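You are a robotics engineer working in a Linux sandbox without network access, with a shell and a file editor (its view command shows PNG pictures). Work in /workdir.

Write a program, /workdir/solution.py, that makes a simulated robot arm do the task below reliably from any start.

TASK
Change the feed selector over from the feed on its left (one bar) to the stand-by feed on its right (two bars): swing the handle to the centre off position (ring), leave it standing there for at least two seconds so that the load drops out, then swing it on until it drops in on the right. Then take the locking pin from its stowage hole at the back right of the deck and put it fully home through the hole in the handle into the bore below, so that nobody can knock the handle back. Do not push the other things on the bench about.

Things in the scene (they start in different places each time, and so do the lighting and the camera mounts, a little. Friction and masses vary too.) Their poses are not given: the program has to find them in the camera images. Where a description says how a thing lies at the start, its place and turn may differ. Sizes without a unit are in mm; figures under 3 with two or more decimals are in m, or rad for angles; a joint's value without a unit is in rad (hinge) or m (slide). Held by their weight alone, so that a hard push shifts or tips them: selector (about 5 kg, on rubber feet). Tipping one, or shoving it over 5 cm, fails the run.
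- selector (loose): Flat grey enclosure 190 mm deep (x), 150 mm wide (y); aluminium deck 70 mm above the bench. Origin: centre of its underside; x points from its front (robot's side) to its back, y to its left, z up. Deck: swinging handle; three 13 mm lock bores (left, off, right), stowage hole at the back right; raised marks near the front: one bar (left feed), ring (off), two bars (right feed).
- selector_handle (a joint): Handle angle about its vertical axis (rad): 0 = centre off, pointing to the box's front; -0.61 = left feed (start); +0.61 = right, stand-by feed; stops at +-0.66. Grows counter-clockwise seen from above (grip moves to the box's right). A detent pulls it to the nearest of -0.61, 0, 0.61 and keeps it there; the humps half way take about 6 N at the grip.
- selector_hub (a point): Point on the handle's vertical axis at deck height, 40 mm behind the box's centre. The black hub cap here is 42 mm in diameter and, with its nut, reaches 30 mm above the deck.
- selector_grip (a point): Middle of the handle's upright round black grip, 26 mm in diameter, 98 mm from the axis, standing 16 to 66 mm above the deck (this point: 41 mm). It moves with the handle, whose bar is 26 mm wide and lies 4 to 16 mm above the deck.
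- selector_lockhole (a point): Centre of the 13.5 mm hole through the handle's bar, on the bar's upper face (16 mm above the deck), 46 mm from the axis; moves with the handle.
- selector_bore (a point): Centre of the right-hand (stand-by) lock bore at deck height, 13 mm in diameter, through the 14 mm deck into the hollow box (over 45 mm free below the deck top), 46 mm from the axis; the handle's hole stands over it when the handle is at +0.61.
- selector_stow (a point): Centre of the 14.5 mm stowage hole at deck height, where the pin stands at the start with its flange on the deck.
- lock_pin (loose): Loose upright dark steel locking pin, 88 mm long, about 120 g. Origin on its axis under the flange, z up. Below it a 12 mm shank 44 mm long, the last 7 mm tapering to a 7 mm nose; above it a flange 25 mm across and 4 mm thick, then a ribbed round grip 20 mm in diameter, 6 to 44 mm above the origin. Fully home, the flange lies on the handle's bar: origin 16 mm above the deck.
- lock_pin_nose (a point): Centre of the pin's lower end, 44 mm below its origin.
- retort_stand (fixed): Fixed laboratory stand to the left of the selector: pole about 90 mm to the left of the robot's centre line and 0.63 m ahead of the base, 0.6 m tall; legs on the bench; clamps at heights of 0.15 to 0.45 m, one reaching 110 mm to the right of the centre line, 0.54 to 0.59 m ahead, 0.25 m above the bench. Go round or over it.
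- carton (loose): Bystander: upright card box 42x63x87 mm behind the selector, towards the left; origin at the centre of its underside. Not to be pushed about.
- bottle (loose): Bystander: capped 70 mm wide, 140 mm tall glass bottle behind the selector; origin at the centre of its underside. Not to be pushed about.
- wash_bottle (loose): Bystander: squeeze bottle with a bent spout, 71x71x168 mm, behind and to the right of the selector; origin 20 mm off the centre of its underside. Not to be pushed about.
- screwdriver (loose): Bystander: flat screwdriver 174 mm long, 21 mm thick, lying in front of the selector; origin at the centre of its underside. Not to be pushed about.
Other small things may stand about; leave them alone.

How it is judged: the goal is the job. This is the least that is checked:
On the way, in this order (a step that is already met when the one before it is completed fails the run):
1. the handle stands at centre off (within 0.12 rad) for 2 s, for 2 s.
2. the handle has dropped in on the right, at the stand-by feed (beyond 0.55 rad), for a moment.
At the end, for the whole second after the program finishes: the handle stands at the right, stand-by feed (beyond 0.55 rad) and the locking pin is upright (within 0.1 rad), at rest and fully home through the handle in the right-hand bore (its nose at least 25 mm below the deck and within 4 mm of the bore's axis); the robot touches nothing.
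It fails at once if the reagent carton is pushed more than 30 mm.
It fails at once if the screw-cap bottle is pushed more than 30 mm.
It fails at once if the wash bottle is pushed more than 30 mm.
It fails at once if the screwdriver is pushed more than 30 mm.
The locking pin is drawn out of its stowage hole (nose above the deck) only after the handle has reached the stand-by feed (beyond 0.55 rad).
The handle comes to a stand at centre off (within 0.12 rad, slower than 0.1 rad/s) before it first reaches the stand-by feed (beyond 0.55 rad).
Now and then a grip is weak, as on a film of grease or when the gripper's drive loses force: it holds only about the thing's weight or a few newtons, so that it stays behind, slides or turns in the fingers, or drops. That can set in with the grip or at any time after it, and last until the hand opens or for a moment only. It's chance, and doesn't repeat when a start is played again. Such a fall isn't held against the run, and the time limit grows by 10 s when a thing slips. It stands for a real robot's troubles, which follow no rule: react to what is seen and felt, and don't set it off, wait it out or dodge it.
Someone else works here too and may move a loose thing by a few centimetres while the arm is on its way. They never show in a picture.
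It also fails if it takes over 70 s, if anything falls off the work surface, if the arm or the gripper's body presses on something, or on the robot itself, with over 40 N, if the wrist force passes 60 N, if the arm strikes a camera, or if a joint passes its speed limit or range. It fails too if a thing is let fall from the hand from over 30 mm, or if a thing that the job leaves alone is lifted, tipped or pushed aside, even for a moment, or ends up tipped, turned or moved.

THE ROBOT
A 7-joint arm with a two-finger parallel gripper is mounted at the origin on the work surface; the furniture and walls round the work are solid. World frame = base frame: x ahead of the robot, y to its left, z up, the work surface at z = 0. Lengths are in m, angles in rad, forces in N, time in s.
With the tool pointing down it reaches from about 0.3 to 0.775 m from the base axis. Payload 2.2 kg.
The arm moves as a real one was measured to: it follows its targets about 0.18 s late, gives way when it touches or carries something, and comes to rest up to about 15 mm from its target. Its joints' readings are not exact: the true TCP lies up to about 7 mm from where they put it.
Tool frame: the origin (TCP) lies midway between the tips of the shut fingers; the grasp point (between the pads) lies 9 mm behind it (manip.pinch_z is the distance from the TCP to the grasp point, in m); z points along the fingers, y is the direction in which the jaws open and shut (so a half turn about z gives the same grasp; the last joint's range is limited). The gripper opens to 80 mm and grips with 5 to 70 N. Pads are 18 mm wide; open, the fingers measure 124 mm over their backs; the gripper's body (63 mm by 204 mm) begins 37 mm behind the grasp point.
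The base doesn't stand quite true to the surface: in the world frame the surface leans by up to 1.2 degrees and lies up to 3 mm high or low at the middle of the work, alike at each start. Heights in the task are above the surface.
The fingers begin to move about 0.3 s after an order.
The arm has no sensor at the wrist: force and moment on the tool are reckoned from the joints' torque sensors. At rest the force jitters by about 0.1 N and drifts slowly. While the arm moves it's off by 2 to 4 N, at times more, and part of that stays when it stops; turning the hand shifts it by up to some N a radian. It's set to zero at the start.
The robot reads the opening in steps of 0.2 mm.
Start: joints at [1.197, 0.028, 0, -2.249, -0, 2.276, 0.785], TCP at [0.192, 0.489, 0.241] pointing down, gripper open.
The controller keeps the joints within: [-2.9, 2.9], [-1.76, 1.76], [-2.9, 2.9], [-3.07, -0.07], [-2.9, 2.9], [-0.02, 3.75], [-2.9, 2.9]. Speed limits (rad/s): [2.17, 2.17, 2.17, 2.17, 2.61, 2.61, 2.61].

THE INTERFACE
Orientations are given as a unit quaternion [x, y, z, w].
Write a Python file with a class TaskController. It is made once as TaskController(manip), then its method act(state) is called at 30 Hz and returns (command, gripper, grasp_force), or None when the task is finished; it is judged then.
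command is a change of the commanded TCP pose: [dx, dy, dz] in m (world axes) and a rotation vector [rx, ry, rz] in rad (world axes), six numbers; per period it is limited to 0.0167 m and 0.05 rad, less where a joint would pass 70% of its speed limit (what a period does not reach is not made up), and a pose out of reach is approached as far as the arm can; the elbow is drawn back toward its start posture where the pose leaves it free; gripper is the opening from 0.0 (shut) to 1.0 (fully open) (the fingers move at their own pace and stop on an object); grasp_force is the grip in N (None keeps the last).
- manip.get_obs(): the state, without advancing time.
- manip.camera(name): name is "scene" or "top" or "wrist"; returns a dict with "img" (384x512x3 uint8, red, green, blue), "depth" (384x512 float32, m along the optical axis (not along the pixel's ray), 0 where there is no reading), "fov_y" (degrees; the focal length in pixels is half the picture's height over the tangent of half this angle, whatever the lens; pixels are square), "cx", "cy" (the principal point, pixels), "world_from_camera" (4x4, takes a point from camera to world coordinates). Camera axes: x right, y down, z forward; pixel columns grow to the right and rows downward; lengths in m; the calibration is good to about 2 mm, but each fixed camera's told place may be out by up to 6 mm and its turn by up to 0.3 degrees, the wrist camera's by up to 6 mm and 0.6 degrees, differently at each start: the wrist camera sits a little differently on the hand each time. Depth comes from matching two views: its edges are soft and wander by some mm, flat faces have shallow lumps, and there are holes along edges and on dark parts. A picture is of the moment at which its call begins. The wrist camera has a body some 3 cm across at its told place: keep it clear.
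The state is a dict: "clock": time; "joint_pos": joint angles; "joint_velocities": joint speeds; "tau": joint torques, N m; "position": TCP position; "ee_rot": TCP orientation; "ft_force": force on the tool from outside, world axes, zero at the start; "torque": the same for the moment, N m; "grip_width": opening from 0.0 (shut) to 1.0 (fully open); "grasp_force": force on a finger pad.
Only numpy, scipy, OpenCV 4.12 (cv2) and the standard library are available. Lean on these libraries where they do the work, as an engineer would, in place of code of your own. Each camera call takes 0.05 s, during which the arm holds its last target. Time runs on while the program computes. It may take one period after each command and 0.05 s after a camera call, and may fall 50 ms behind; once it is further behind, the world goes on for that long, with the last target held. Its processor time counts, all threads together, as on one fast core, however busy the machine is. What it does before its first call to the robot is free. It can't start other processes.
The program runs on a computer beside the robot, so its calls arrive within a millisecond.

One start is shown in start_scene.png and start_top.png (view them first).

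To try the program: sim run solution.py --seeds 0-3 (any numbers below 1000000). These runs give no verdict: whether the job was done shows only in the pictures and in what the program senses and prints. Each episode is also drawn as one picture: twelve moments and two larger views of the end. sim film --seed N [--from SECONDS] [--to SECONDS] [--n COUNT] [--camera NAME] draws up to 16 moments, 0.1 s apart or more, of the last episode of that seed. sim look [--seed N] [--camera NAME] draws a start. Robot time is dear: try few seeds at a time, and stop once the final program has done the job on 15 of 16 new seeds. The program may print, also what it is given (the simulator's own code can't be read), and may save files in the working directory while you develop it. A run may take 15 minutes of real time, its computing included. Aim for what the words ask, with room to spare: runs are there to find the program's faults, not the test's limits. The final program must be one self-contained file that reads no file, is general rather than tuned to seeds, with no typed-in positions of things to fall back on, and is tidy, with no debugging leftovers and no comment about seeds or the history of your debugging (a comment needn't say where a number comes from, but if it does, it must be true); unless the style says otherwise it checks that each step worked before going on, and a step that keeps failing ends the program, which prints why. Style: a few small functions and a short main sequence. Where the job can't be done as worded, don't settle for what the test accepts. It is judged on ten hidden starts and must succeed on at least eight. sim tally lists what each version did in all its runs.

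View /workdir/start_scene.png

View /workdir/start_top.png

```bash
cd /workdir; ls -la; sim --help; sim run --help; sim look --help; sim film --help; nproc; python3 -c "import cv2,scipy,numpy;print(cv2.__version__,scipy.__version__,numpy.__version__)"
```

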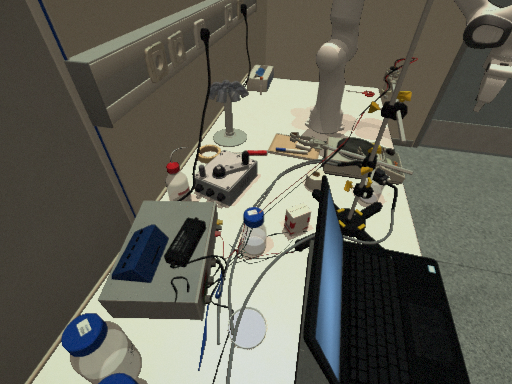

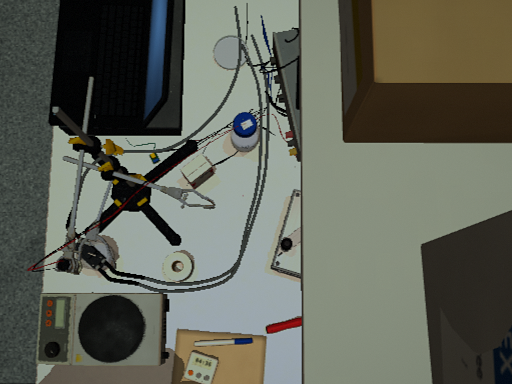

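```text
total 608
drwxr-xr-x  3 agent agent   4096 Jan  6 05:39 .
drwxr-xr-x 23 root  root    4096 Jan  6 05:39 ..
drwxr-xr-x  2 agent agent   4096 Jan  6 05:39 pics
-rw-r--r--  1 agent agent 339925 Jan  1  1970 start_scene.png
-rw-r--r--  1 agent agent 267943 Jan  1  1970 start_top.png
usage: sim [-h] {run,look,film,tally} ...

positional arguments:
  {run,look,film,tally}

options:
  -h, --help            show this help message and exit
usage: sim run [-h] [--seeds SEEDS] [--film] program

positional arguments:
  program

options:
  -h, --help     show this help message and exit
  --seeds SEEDS
  --film
usage: sim look [-h] [--seed SEED] [--camera CAMERA]

options:
  -h, --help       show this help message and exit
  --seed SEED
  --camera CAMERA
usage: sim film [-h] [--seed SEED] [--from START] [--to STOP] [--n N]
                [--camera CAMERA]

options:
  -h, --help       show this help message and exit
  --seed SEED
  --from START
  --to STOP
  --n N
  --camera CAMERA
4
4.12.0 1.16.1 2.3.5
```

```bash
cd /workdir; mkdir -p dev; cat > dev/cap.py <<'E'
import numpy as np, pickle, time
class TaskController:
    def __init__(s, m):
        s.m=m
    def act(s, st):
        print(st, s.m.pinch_z, [a for a in dir(s.m) if not a.startswith('_')])
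        d={n:s.m.camera(n) for n in ('scene','top','wrist')}
        d['st']=st
        for n in ('scene','top','wrist'): print(n,{k:v for k,v in d[n].items() if k not in('img','depth')})
        pickle.dump(d,open('dev/cap_%d.pkl'%(time.time()*1000),'wb'))
        return None
E
sim run dev/cap.py --seeds 0-3; ls dev pics
```

```text
seed 0: ran (1.45 s)
  peaks (forces smoothed over 0.04 s; joint_speed as a share of its limit): {'wrist_N': 0.04, 'joint_speed': 0.0}
  printed:
    {'clock': 0.0, 'joint_pos': array([ 1.19689487e+00,  2.66678241e-02,  1.09405677e-04, -2.24793429e+00,
           -1.14572146e-07,  2.27616245e+00,  7.85409364e-01]), 'joint_velocities': array([-0.00188195, -0.00075988, -0.00150087, -0.00059424,  0.00072163,
            0.00294734,  0.00027918]), 'tau': array([ -0.21704969, -29.10015406,  -0.15550272,  20.60115339,
             0.47348509,   2.19752677,   0.22086429]), 'position': array([0.19184216, 0.48910426, 0.24202658]), 'ee_rot': array([ 8.26183666e-01,  5.63400339e-01,  6.43761470e-04, -4.40725283e-04]), 'ft_force': array([0., 0., 0.]), 'torque': array([-0.00156379, -0.00101152, -0.00235219]), 'grasp_force': 0.0, 'grip_width': 1.0002484472049689} 0.0088 ['MotionError', 'camera', 'get_obs', 'pinch_z']
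    scene {'fov_y': 71.19593775695712, 'cx': 255.37837365705803, 'cy': 188.62503556788732, 'world_from_camera': array([[-0.21012037,  0.60471396, -0.76822552,  1.22047144],
           [ 0.97766627,  0.12654367, -0.16779561, -0.08521455],
           [-0.00425427, -0.78632546, -0.61779785,  0.62453293],
           [ 0.        ,  0.        ,  0.        ,  1.        ]])}
    top {'fov_y': 36.07080486666054, 'cx': 259.05571982479364, 'cy': 202.3602250799535, 'world_from_camera': array([[ 0.00269428, -0.98578919,  0.16796548,  0.37127114],
           [-0.99987917, -0.00522722, -0.0146398 , -0.18185803],
           [ 0.01530975, -0.16790575, -0.98568416,  1.3889468 ],
           [ 0.        ,  0.        ,  0.        ,  1.        ]])}
    wrist {'fov_y': 70.05121553416042, 'cx': 254.60707601115246, 'cy': 193.6408736214172, 'world_from_camera': array([[ 9.30811385e-01, -3.41416274e-01, -1.30480242e-01,
             2.30295077e-01],
           [-3.65499836e-01, -8.69663415e-01, -3.31806290e-01,
             5.58548372e-01],
           [-1.89825592e-04,  3.56539580e-01, -9.34280200e-01,
             3.33561303e-01],
           [ 0.00000000e+00,  0.00000000e+00,  0.00000000e+00,
             1.00000000e+00]])}
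seed 1: ran (1.45 s)
  peaks (forces smoothed over 0.04 s; joint_speed as a share of its limit): {'wrist_N': 0.04, 'joint_speed': 0.0}
  printed:
    {'clock': 0.0, 'joint_pos': array([ 1.19690080e+00,  2.66732619e-02,  1.01130867e-04, -2.24794020e+00,
            1.56157217e-06,  2.27617815e+00,  7.85397636e-01]), 'joint_velocities': array([-1.60940217e-03, -6.77131282e-05,  2.05499903e-03,  1.01811905e-03,
            9.55581836e-04,  1.53262595e-03,  8.13143726e-04]), 'tau': array([ -0.21406888, -29.07797401,  -0.14483997,  20.62755626,
             0.49324279,   2.20604546,   0.22051701]), 'position': array([0.19184335, 0.48910439, 0.24202255]), 'ee_rot': array([ 8.26181325e-01,  5.63403768e-01,  6.45263983e-04, -4.42382901e-04]), 'ft_force': array([0., 0., 0.]), 'torque': array([ 0.00232116, -0.00531071,  0.00157123]), 'grasp_force': 0.0, 'grip_width': 1.0002484472049689} 0.0088 ['MotionError', 'camera', 'get_obs', 'pinch_z']
    scene {'fov_y': 71.19593775695712, 'cx': 255.37837365705803, 'cy': 188.62503556788732, 'world_from_camera': array([[-0.22344468,  0.62648275, -0.74672072,  1.2366517 ],
           [ 0.97463286,  0.15364575, -0.16273837, -0.06685896],
           [ 0.01277768, -0.76414157, -0.644922  ,  0.62734413],
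           [ 0.        ,  0.        ,  0.        ,  1.        ]])}
    top {'fov_y': 36.07080486666054, 'cx': 259.05571982479364, 'cy': 202.3602250799535, 'world_from_camera': array([[-0.01900986, -0.98943006,  0.14375946,  0.3710322 ],
           [-0.99967593,  0.01637479, -0.01949088, -0.19250016],
           [ 0.01693083, -0.14408339, -0.9894207 ,  1.38434996],
           [ 0.        ,  0.        ,  0.        ,  1.        ]])}
    wrist {'fov_y': 70.05121553416042, 'cx': 254.60707601115246, 'cy': 193.6408736214172, 'world_from_camera': array([[ 9.30811385e-01, -3.41416274e-01, -1.30480242e-01,
             2.30291319e-01],
           [-3.65499836e-01, -8.69663415e-01, -3.31806290e-01,
             5.58550192e-01],
           [-1.89825592e-04,  3.56539580e-01, -9.34280200e-01,
             3.33560344e-01],
           [ 0.00000000e+00,  0.00000000e+00,  0.00000000e+00,
             1.00000000e+00]])}
seed 2: ran (1.45 s)
  peaks (forces smoothed over 0.04 s; joint_speed as a share of its limit): {'wrist_N': 0.04, 'joint_speed': 0.0}
  printed:
    {'clock': 0.0, 'joint_pos': array([ 1.19690879e+00,  2.66734650e-02,  1.04947062e-04, -2.24793484e+00,
           -4.89394688e-06,  2.27618291e+00,  7.85401590e-01]), 'joint_velocities': array([ 0.00114367,  0.00067591,  0.00115961, -0.001953  ,  0.0007255 ,
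            0.00058164,  0.00023702]), 'tau': array([ -0.21744983, -29.09833278,  -0.1779898 ,  20.60091146,
             0.47956155,   2.19903209,   0.19687306]), 'position': array([0.19183939, 0.48910937, 0.24202519]), 'ee_rot': array([ 8.26177934e-01,  5.63408735e-01,  6.50711047e-04, -4.43190069e-04]), 'ft_force': array([0., 0., 0.]), 'torque': array([ 0.00058458,  0.00304978, -0.00166102]), 'grasp_force': 0.0, 'grip_width': 1.0002484472049689} 0.0088 ['MotionError', 'camera', 'get_obs', 'pinch_z']
    scene {'fov_y': 71.19593775695712, 'cx': 255.37837365705803, 'cy': 188.62503556788732, 'world_from_camera': array([[-0.23896282,  0.61897932, -0.74817202,  1.21583521],
           [ 0.97080759,  0.16873384, -0.17047438, -0.0856063 ],
           [ 0.02072182, -0.76706812, -0.64123093,  0.63313694],
           [ 0.        ,  0.        ,  0.        ,  1.        ]])}
    top {'fov_y': 36.07080486666054, 'cx': 259.05571982479364, 'cy': 202.3602250799535, 'world_from_camera': array([[-0.02907481, -0.98609175,  0.16363899,  0.35740051],
           [-0.99956478,  0.02786486, -0.00968503, -0.2003327 ],
           [ 0.00499055, -0.16384936, -0.98647275,  1.41318267],
           [ 0.        ,  0.        ,  0.        ,  1.        ]])}
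    wrist {'fov_y': 70.05121553416042, 'cx': 254.60707601115246, 'cy': 193.6408736214172, 'world_from_camera': array([[ 9.30811385e-01, -3.41416274e-01, -1.30480242e-01,
             2.30280591e-01],
           [-3.65499836e-01, -8.69663415e-01, -3.31806290e-01,
             5.58553670e-01],
           [-1.89825592e-04,  3.56539580e-01, -9.34280200e-01,
             3.33556299e-01],
           [ 0.00000000e+00,  0.00000000e+00,  0.00000000e+00,
             1.00000000e+00]])}
seed 3: ran (1.45 s)
  peaks (forces smoothed over 0.04 s; joint_speed as a share of its limit): {'wrist_N': 0.04, 'joint_speed': 0.0}
  printed:
    {'clock': 0.0, 'joint_pos': array([ 1.19690303e+00,  2.66723973e-02,  9.90207054e-05, -2.24793552e+00,
            9.54745023e-06,  2.27617502e+00,  7.85403461e-01]), 'joint_velocities': array([ 1.70799029e-04,  1.04375474e-03, -3.25123661e-04, -1.51905031e-03,
           -1.77463463e-04, -1.01611978e-03, -6.03356844e-06]), 'tau': array([ -0.1949313 , -29.08886113,  -0.16640984,  20.58065547,
             0.47898491,   2.21190595,   0.22514608]), 'position': array([0.19184295, 0.48910593, 0.24202476]), 'ee_rot': array([ 8.26184388e-01,  5.63399275e-01,  6.44562880e-04, -4.45555646e-04]), 'ft_force': array([0., 0., 0.]), 'torque': array([-0.00154483, -0.0021476 , -0.00328405]), 'grasp_force': 0.0, 'grip_width': 1.0002484472049689} 0.0088 ['MotionError', 'camera', 'get_obs', 'pinch_z']
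    scene {'fov_y': 71.19593775695712, 'cx': 255.37837365705803, 'cy': 188.62503556788732, 'world_from_camera': array([[-0.21946085,  0.61115915, -0.76047448,  1.22540259],
           [ 0.97527579,  0.15817136, -0.15433389, -0.07397618],
           [ 0.02596271, -0.7755426 , -0.63076114,  0.6374934 ],
           [ 0.        ,  0.        ,  0.        ,  1.        ]])}
    top {'fov_y': 36.07080486666054, 'cx': 259.05571982479364, 'cy': 202.3602250799535, 'world_from_camera': array([[-0.01227945, -0.98845855,  0.15099305,  0.37263374],
           [-0.99989047,  0.01089044, -0.01002274, -0.20070427],
           [ 0.00826268, -0.15109958, -0.98848401,  1.40804439],
           [ 0.        ,  0.        ,  0.        ,  1.        ]])}
    wrist {'fov_y': 70.05121553416042, 'cx': 254.60707601115246, 'cy': 193.6408736214172, 'world_from_camera': array([[ 9.30811385e-01, -3.41416274e-01, -1.30480242e-01,
             2.30291007e-01],
           [-3.65499836e-01, -8.69663415e-01, -3.31806290e-01,
             5.58551237e-01],
           [-1.89825592e-04,  3.56539580e-01, -9.34280200e-01,
             3.33561009e-01],
           [ 0.00000000e+00,  0.00000000e+00,  0.00000000e+00,
             1.00000000e+00]])}
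4 run
dev:
cap.py
cap_1799214028044.pkl
cap_1799214028102.pkl
cap_1799214028176.pkl
cap_1799214028311.pkl

pics:
```

```bash
cd /workdir; cat > dev/v.py <<'E'
import numpy as np, pickle, glob, cv2
def cloud(c):
    d=c['depth'];h,w=d.shape;f=h/2/np.tan(np.radians(c['fov_y'])/2)
    v,u=np.mgrid[:h,:w]
    P=np.stack([(u-c['cx'])/f*d,(v-c['cy'])/f*d,d],-1)
    T=c['world_from_camera'];return P@T[:3,:3].T+T[:3,3], d>0
def hmap(cs,x0=-.1,x1=1.0,y0=-.7,y1=.6,r=.002,zmax=2,zr=.6):
    H=int((x1-x0)/r);W=int((y1-y0)/r);img=np.zeros((H,W,3),np.uint8);z=np.full((H,W),-1.)
    P=[];C=[]
    for c in cs:
        p,ok=cloud(c);P.append(p[ok]);C.append(c['img'][ok])
    P=np.vstack(P);C=np.vstack(C);o=np.argsort(P[:,2]);P=P[o];C=C[o]
    i=((x1-P[:,0])/r).astype(int);j=((y1-P[:,1])/r).astype(int);k=(i>=0)&(i<H)&(j>=0)&(j<W)&(P[:,2]<zmax)
    img[i[k],j[k]]=C[k][:,::-1];z[i[k],j[k]]=P[k,2]
    zc=cv2.applyColorMap(np.clip(z/zr*255,0,255).astype(np.uint8),cv2.COLORMAP_TURBO);zc[z==-1]=0
    for im in(img,zc):
        for x in np.arange(np.ceil(x0*10)/10,x1,.1):
            cv2.line(im,(0,int((x1-x)/r)),(8,int((x1-x)/r)),(255,255,255));cv2.putText(im,'%.1f'%x,(10,int((x1-x)/r)+4),0,.4,(0,255,0))
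        for y in np.arange(np.ceil(y0*10)/10,y1,.1):
            cv2.line(im,(int((y1-y)/r),0),(int((y1-y)/r),8),(255,255,255));cv2.putText(im,'%.1f'%y,(int((y1-y)/r)-10,20),0,.4,(0,255,0))
    return np.hstack([img,zc])
if __name__=='__main__':
    D=[pickle.load(open(f,'rb')) for f in sorted(glob.glob('dev/cap_*.pkl'))]
    cv2.imwrite('dev/a.png',hmap([D[0]['scene'],D[0]['top']],r=.0016,zr=.9))
    cv2.imwrite('dev/b.png',np.vstack([np.hstack([cv2.resize(d['scene']['img'][90:290,130:400,::-1],None,fx=3,fy=3,interpolation=cv2.INTER_CUBIC) for d in D[i:i+2]]) for i in (0,2)]))
    cv2.imwrite('dev/c.png',np.vstack([np.hstack([d[n]['img'][...,::-1] for n in('scene','top','wrist')]) for d in D[:3]]))
E
python3 dev/v.py
```

View /workdir/dev/a.png

View /workdir/dev/b.png

View /workdir/dev/c.png

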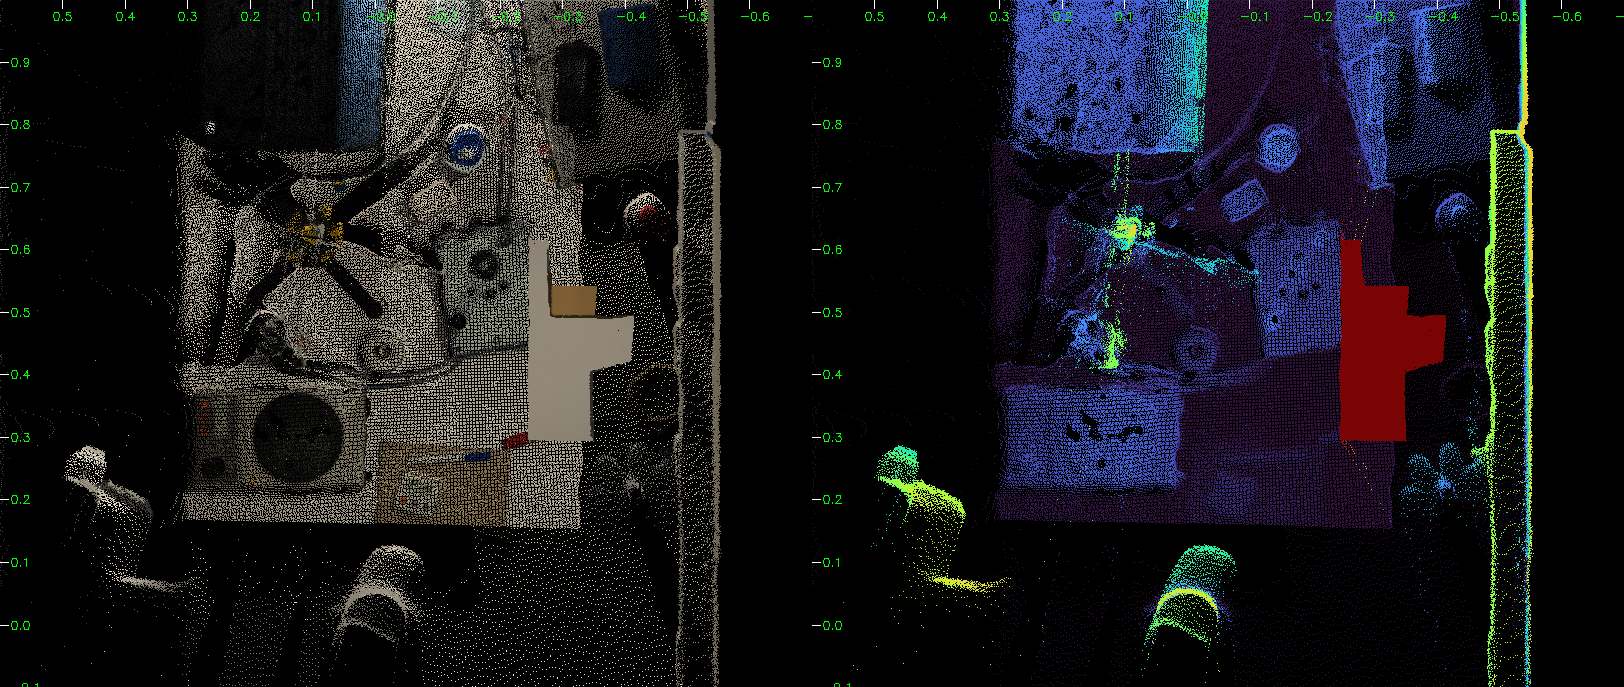

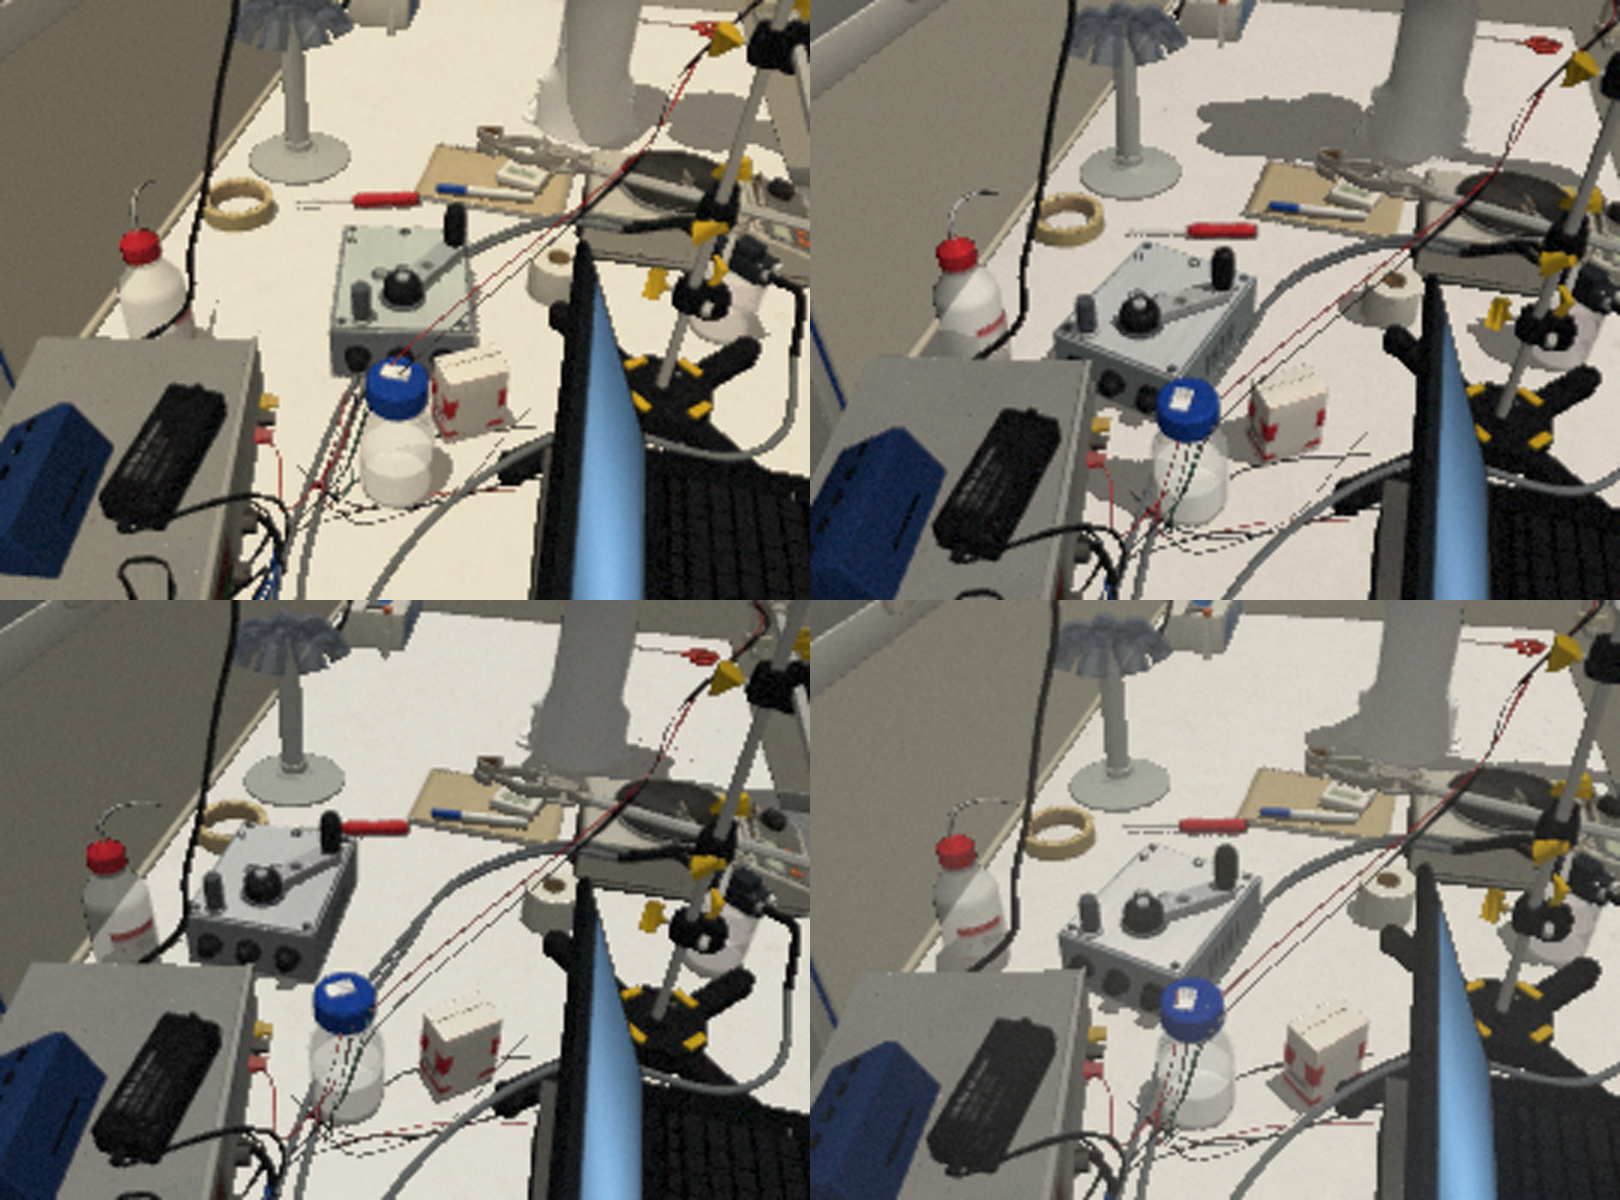

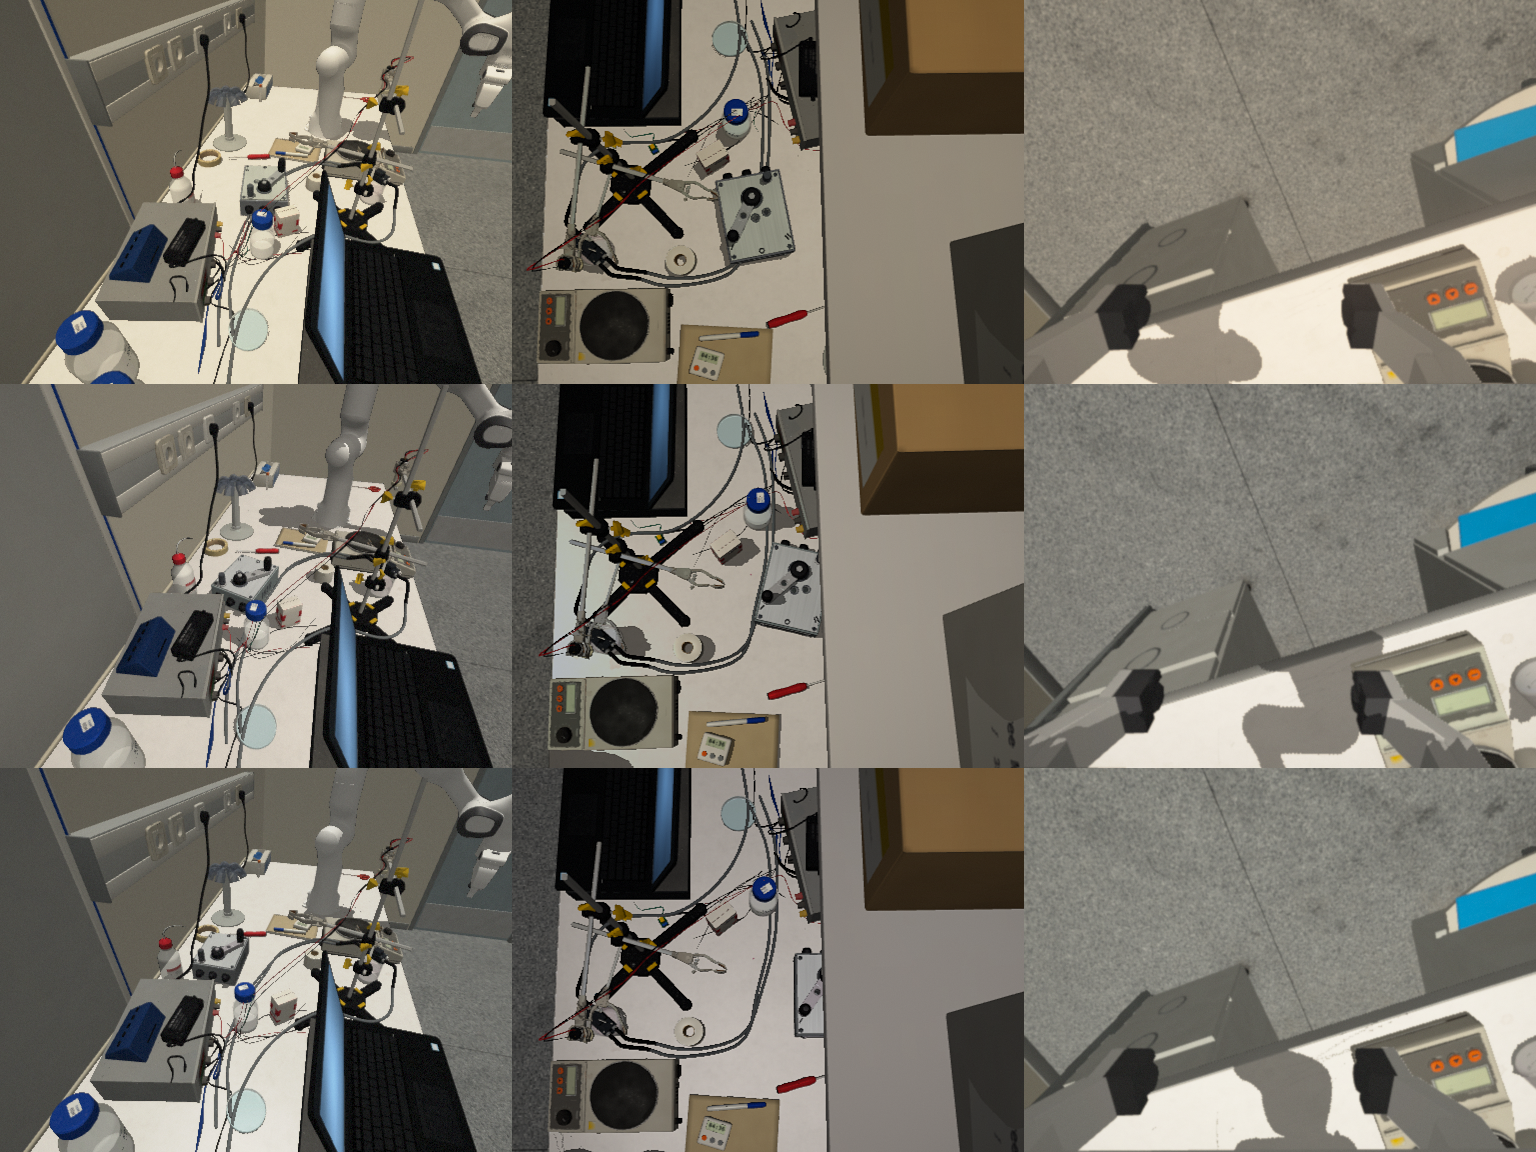

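```bash
cd /workdir; cat > dev/o.py <<'E'
import sys; sys.path.insert(0,'dev')
from v import *
import matplotlib
E
python3 dev/o.py; cat > dev/o.py <<'E'
import sys; sys.path.insert(0,'dev')
from v import *
D=[pickle.load(open(f,'rb')) for f in sorted(glob.glob('dev/cap_*.pkl'))]
P=[];C=[]
for d in D[:2]:
  for n in('scene','top'):
    p,ok=cloud(d[n]);P.append(p[ok]);C.append(d[n]['img'][ok])
P=np.vstack(P);C=np.vstack(C)
def proj(a,b,ra,rb,m,r=.0015):
    im=np.full((int((rb[1]-rb[0])/r),int((ra[1]-ra[0])/r),3),(120,60,20),np.uint8)
    j=((P[m,a]-ra[0])/r).astype(int);i=((rb[1]-P[m,b])/r).astype(int);k=(i>=0)&(i<im.shape[0])&(j>=0)&(j<im.shape[1])
    im[i[k],j[k]]=C[m][k][:,::-1]
    for x in np.arange(np.ceil(ra[0]*10)/10,ra[1],.1): cv2.putText(im,'|%.1f'%x,(int((x-ra[0])/r),15),0,.4,(0,255,0))
    for x in np.arange(np.ceil(rb[0]*10)/10,rb[1],.1): cv2.putText(im,'_%.1f'%x,(0,int((rb[1]-x)/r)),0,.4,(0,255,0))
    return im
a=proj(1,2,(-.6,.5),(-.05,1.1),(P[:,0]>.15)&(P[:,0]<.75))
b=proj(0,2,(-.1,1.0),(-.05,1.1),(P[:,1]>-.47)&(P[:,1]<.3))
cv2.imwrite('dev/a.png',np.hstack([a,b]))
E
python3 dev/o.py
```

View /workdir/dev/a.png

```text
Traceback (most recent call last):
  File "/workdir/dev/o.py", line 3, in <module>
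    import matplotlib
ModuleNotFoundError: No module named 'matplotlib'
```

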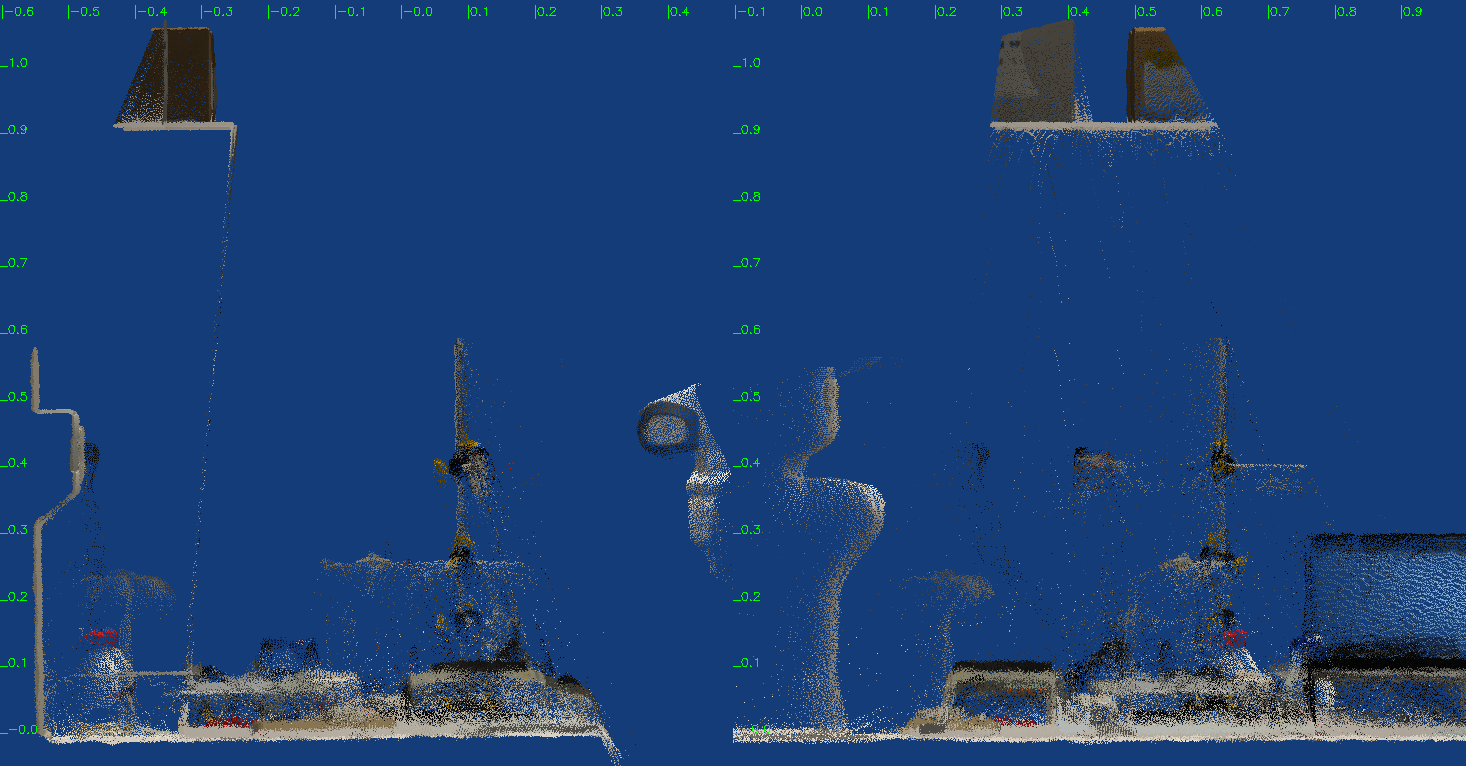

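```bash
cd /workdir; sed -i '/print/d' dev/cap.py; sim run dev/cap.py --seeds 4-15 | tail -1; cat > dev/o.py <<'E'
import sys; sys.path.insert(0,'dev')
from v import *
D=[pickle.load(open(f,'rb')) for f in sorted(glob.glob('dev/cap_*.pkl'))]
ims=[hmap([d['scene']],.3,.85,-.55,0.05,r=.003,zmax=.5,zr=.2) for d in D]
ims=[cv2.dilate(i,np.ones((2,2))) for i in ims]
cv2.imwrite('dev/a.png',np.vstack([np.hstack(ims[i:i+4]) for i in range(0,16,4)]))
ims=[cv2.resize(d['scene']['img'][120:270,140:340,::-1],None,fx=2,fy=2) for d in D]
cv2.imwrite('dev/b.png',np.vstack([np.hstack(ims[i:i+4]) for i in range(0,16,4)]))
print((D[0]['wrist']['depth'][290:330:5,90:120:5]))
E
python3 dev/o.py
```

View /workdir/dev/a.png

View /workdir/dev/b.png

```text
12 run
[[0.10484039 0.10338949 0.10375861 0.10387849 0.10450655 0.10609297]
 [0.10262925 0.10164645 0.10109724 0.10134794 0.10331316 0.10656785]
 [0.09930541 0.09832948 0.09972174 0.09792456 0.10286409 0.10604499]
 [0.0969577  0.09703976 0.09774789 0.09897333 0.10384166 0.10670546]
 [0.09418108 0.09363351 0.09598349 0.09757718 0.10406844 0.10779216]
 [0.09401075 0.09382212 0.09498081 0.09775564 0.10514151 0.10714041]
 [0.09476107 0.09532737 0.09559426 0.10039824 0.10305471 0.10686761]
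 [0.09595338 0.0954065  0.09567691 0.10003028 0.10179031 0.10769144]]
```

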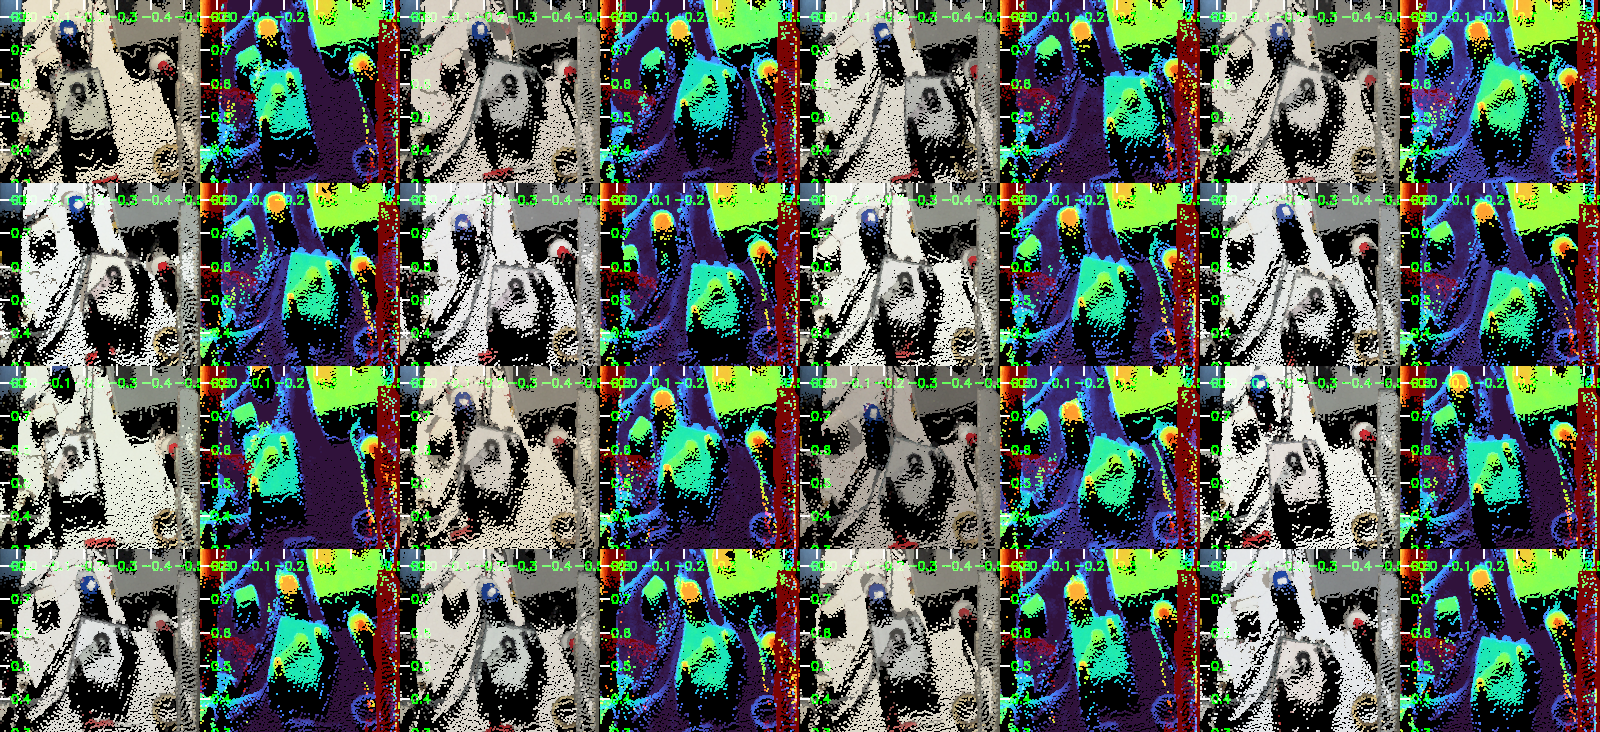

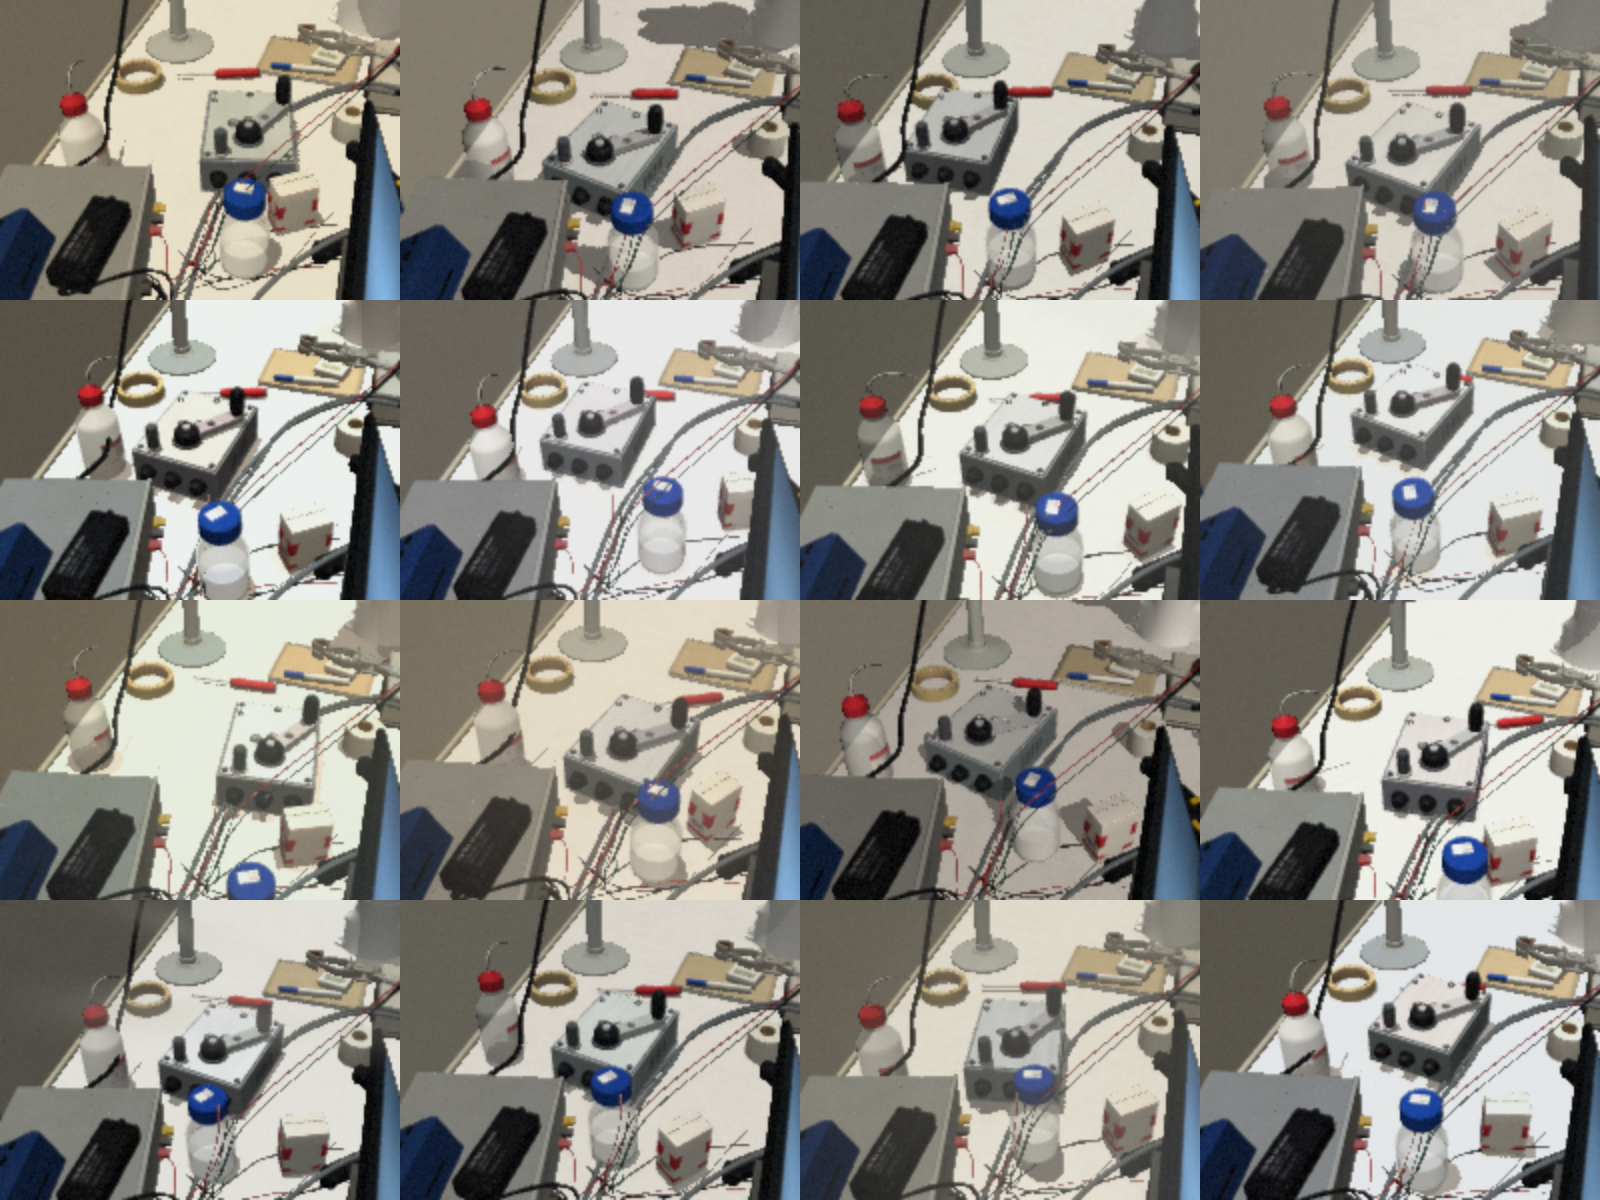

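```bash
cd /workdir; cat > dev/probe.py <<'E'
import numpy as np, pickle, time, cv2
from scipy.spatial.transform import Rotation as Rot
def cloud(c):
    d=c['depth'];h,w=d.shape;f=h/2/np.tan(np.radians(c['fov_y'])/2)
    v,u=np.mgrid[:h,:w]
    P=np.stack([(u-c['cx'])/f*d,(v-c['cy'])/f*d,d],-1)
    T=c['world_from_camera'];return (P@T[:3,:3].T+T[:3,3])[d>0]
def coarse(c):
    P=cloud(c);r=.005
    ij=np.floor((P[:,:2]-[.2,-.6])/r).astype(int);k=(ij>=0).all(1)&(ij<140).all(1)&(P[:,2]<.2)
    ij=ij[k];z=P[k,2];H=np.full((140,140),-1.,np.float32);np.maximum.at(H,(ij[:,0],ij[:,1]),z)
    S=(np.abs(H-.066)<.014).astype(np.float32);L=((H>-.5)&(H<.04)).astype(np.float32)
    g=(np.arange(61)-30)*r;X,Y=np.meshgrid(g,g,indexing='ij');best=(-1e9,)
    for a in np.arange(-.7,.71,.07):
        x=X*np.cos(a)+Y*np.sin(a);y=-X*np.sin(a)+Y*np.cos(a);d=np.maximum(abs(x)-.095,abs(y)-.075)
        K=(d<0).astype(np.float32);Rg=((d>0.005)&(d<.03)).astype(np.float32)
        s=cv2.filter2D(S-L,-1,K,borderType=0)-cv2.filter2D(S,-1,Rg,borderType=0)
        i=np.unravel_index(s.argmax(),s.shape)
        if s[i]>best[0]:best=(s[i],.2+(i[0]+.5)*r,-.6+(i[1]+.5)*r,a)
    return best
def ori(psi,lean=0): return Rot.from_euler('z',psi)*Rot.from_euler('y',lean)*Rot.from_euler('x',np.pi)
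class TaskController:
    def __init__(s,m): s.m=m;s.g=s.main();s.log=[];s.pics=[];s.grip=1.
    def act(s,st):
        s.st=st
        try: p,R=next(s.g)
        except StopIteration:
            pickle.dump((s.log,s.pics),open('dev/pr_%d.pkl'%(time.time()*1000),'wb'));return None
        c=np.r_[p-s.p,(R*s.R.inv()).as_rotvec()];s.p=p;s.R=R
        s.log.append(dict(st,cp=p,cq=R.as_quat()))
        return c,s.grip,20.
    def path(s,f,T):
        n=int(T*30)
        for i in range(1,n+1):
            t=i/n;q=f(t*t*(3-2*t));s.q=q;yield q[:3],ori(*q[3:])
    def go(s,q,T,w=0):
        a=s.q;q=np.array(q);yield from s.path(lambda u:a+(q-a)*u,T)
        for i in range(int(w*30)): yield s.p,s.R
    def snap(s): s.pics.append(dict(wrist=s.m.camera('wrist'),scene=s.m.camera('scene'),st=s.m.get_obs()))
    def main(s):
        s.p=s.st['position'].copy();s.R=Rot.from_quat(s.st['ee_rot']);az=np.arctan2(s.p[1],s.p[0]);s.q=np.r_[s.p,az,0]
        b=coarse(s.m.camera('scene'));print(b)
        yield from s.go([.33*np.cos(az),.33*np.sin(az),.23,az,0],1.0)
        yield from s.path(lambda u:np.array([.33*np.cos(az+(-.65-az)*u),.33*np.sin(az+(-.65-az)*u),.23,az+(-1.2-az)*u,0]),2.4)
        x,y=b[1],min(b[2],-.22)
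        yield from s.go([x,y,.23,-1.57,0],1.4,1.2);s.snap()
        yield from s.go([x,y,.17,-1.57,0],.8,1.);s.snap()
        for d in([.002,0,0],[.004,0,0],[.002,0,0],[.002,.002,0],[.002,.004,0],[.002,.004,.003]):
            yield from s.go([x+d[0],y+d[1],.17+d[2],-1.57,0],.1,.6)
        s.grip=.25
        yield from s.go([x,y-.02,.17,-.5,0],1.2,1.);s.snap()
E
sim run dev/probe.py --seeds 0,2; ls pics dev
```

```text
seed 0: ran (15.85 s)
  peaks (forces smoothed over 0.04 s; joint_speed as a share of its limit): {'wrist_N': 1.22, 'joint_speed': 0.49}
  printed:
    (np.float32(568.0), np.float64(0.5575), np.float64(-0.25749999999999995), np.float64(-0.2799999999999996))
seed 2: ran (15.85 s)
  peaks (forces smoothed over 0.04 s; joint_speed as a share of its limit): {'wrist_N': 1.22, 'joint_speed': 0.49}
  printed:
    (np.float32(737.0), np.float64(0.5725), np.float64(-0.26249999999999996), np.float64(-0.20999999999999952))
seed 0 drawn, picture: /workdir/pics/film_18_0.png
seed 2 drawn, picture: /workdir/pics/film_18_2.png
2 run
dev:
a.png
b.png
c.png
cap.py
cap_1799214028044.pkl
cap_1799214028102.pkl
cap_1799214028176.pkl
cap_1799214028311.pkl
cap_1799214139780.pkl
cap_1799214139870.pkl
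cap_1799214139970.pkl
cap_1799214139986.pkl
cap_1799214149876.pkl
cap_1799214150526.pkl
cap_1799214151467.pkl
cap_1799214152542.pkl
cap_1799214159820.pkl
cap_1799214160571.pkl
cap_1799214161232.pkl
cap_1799214164933.pkl
o.py
pr_1799214304454.pkl
pr_1799214305246.pkl
probe.py
v.py

pics:
film_18_0.png
film_18_2.png
```

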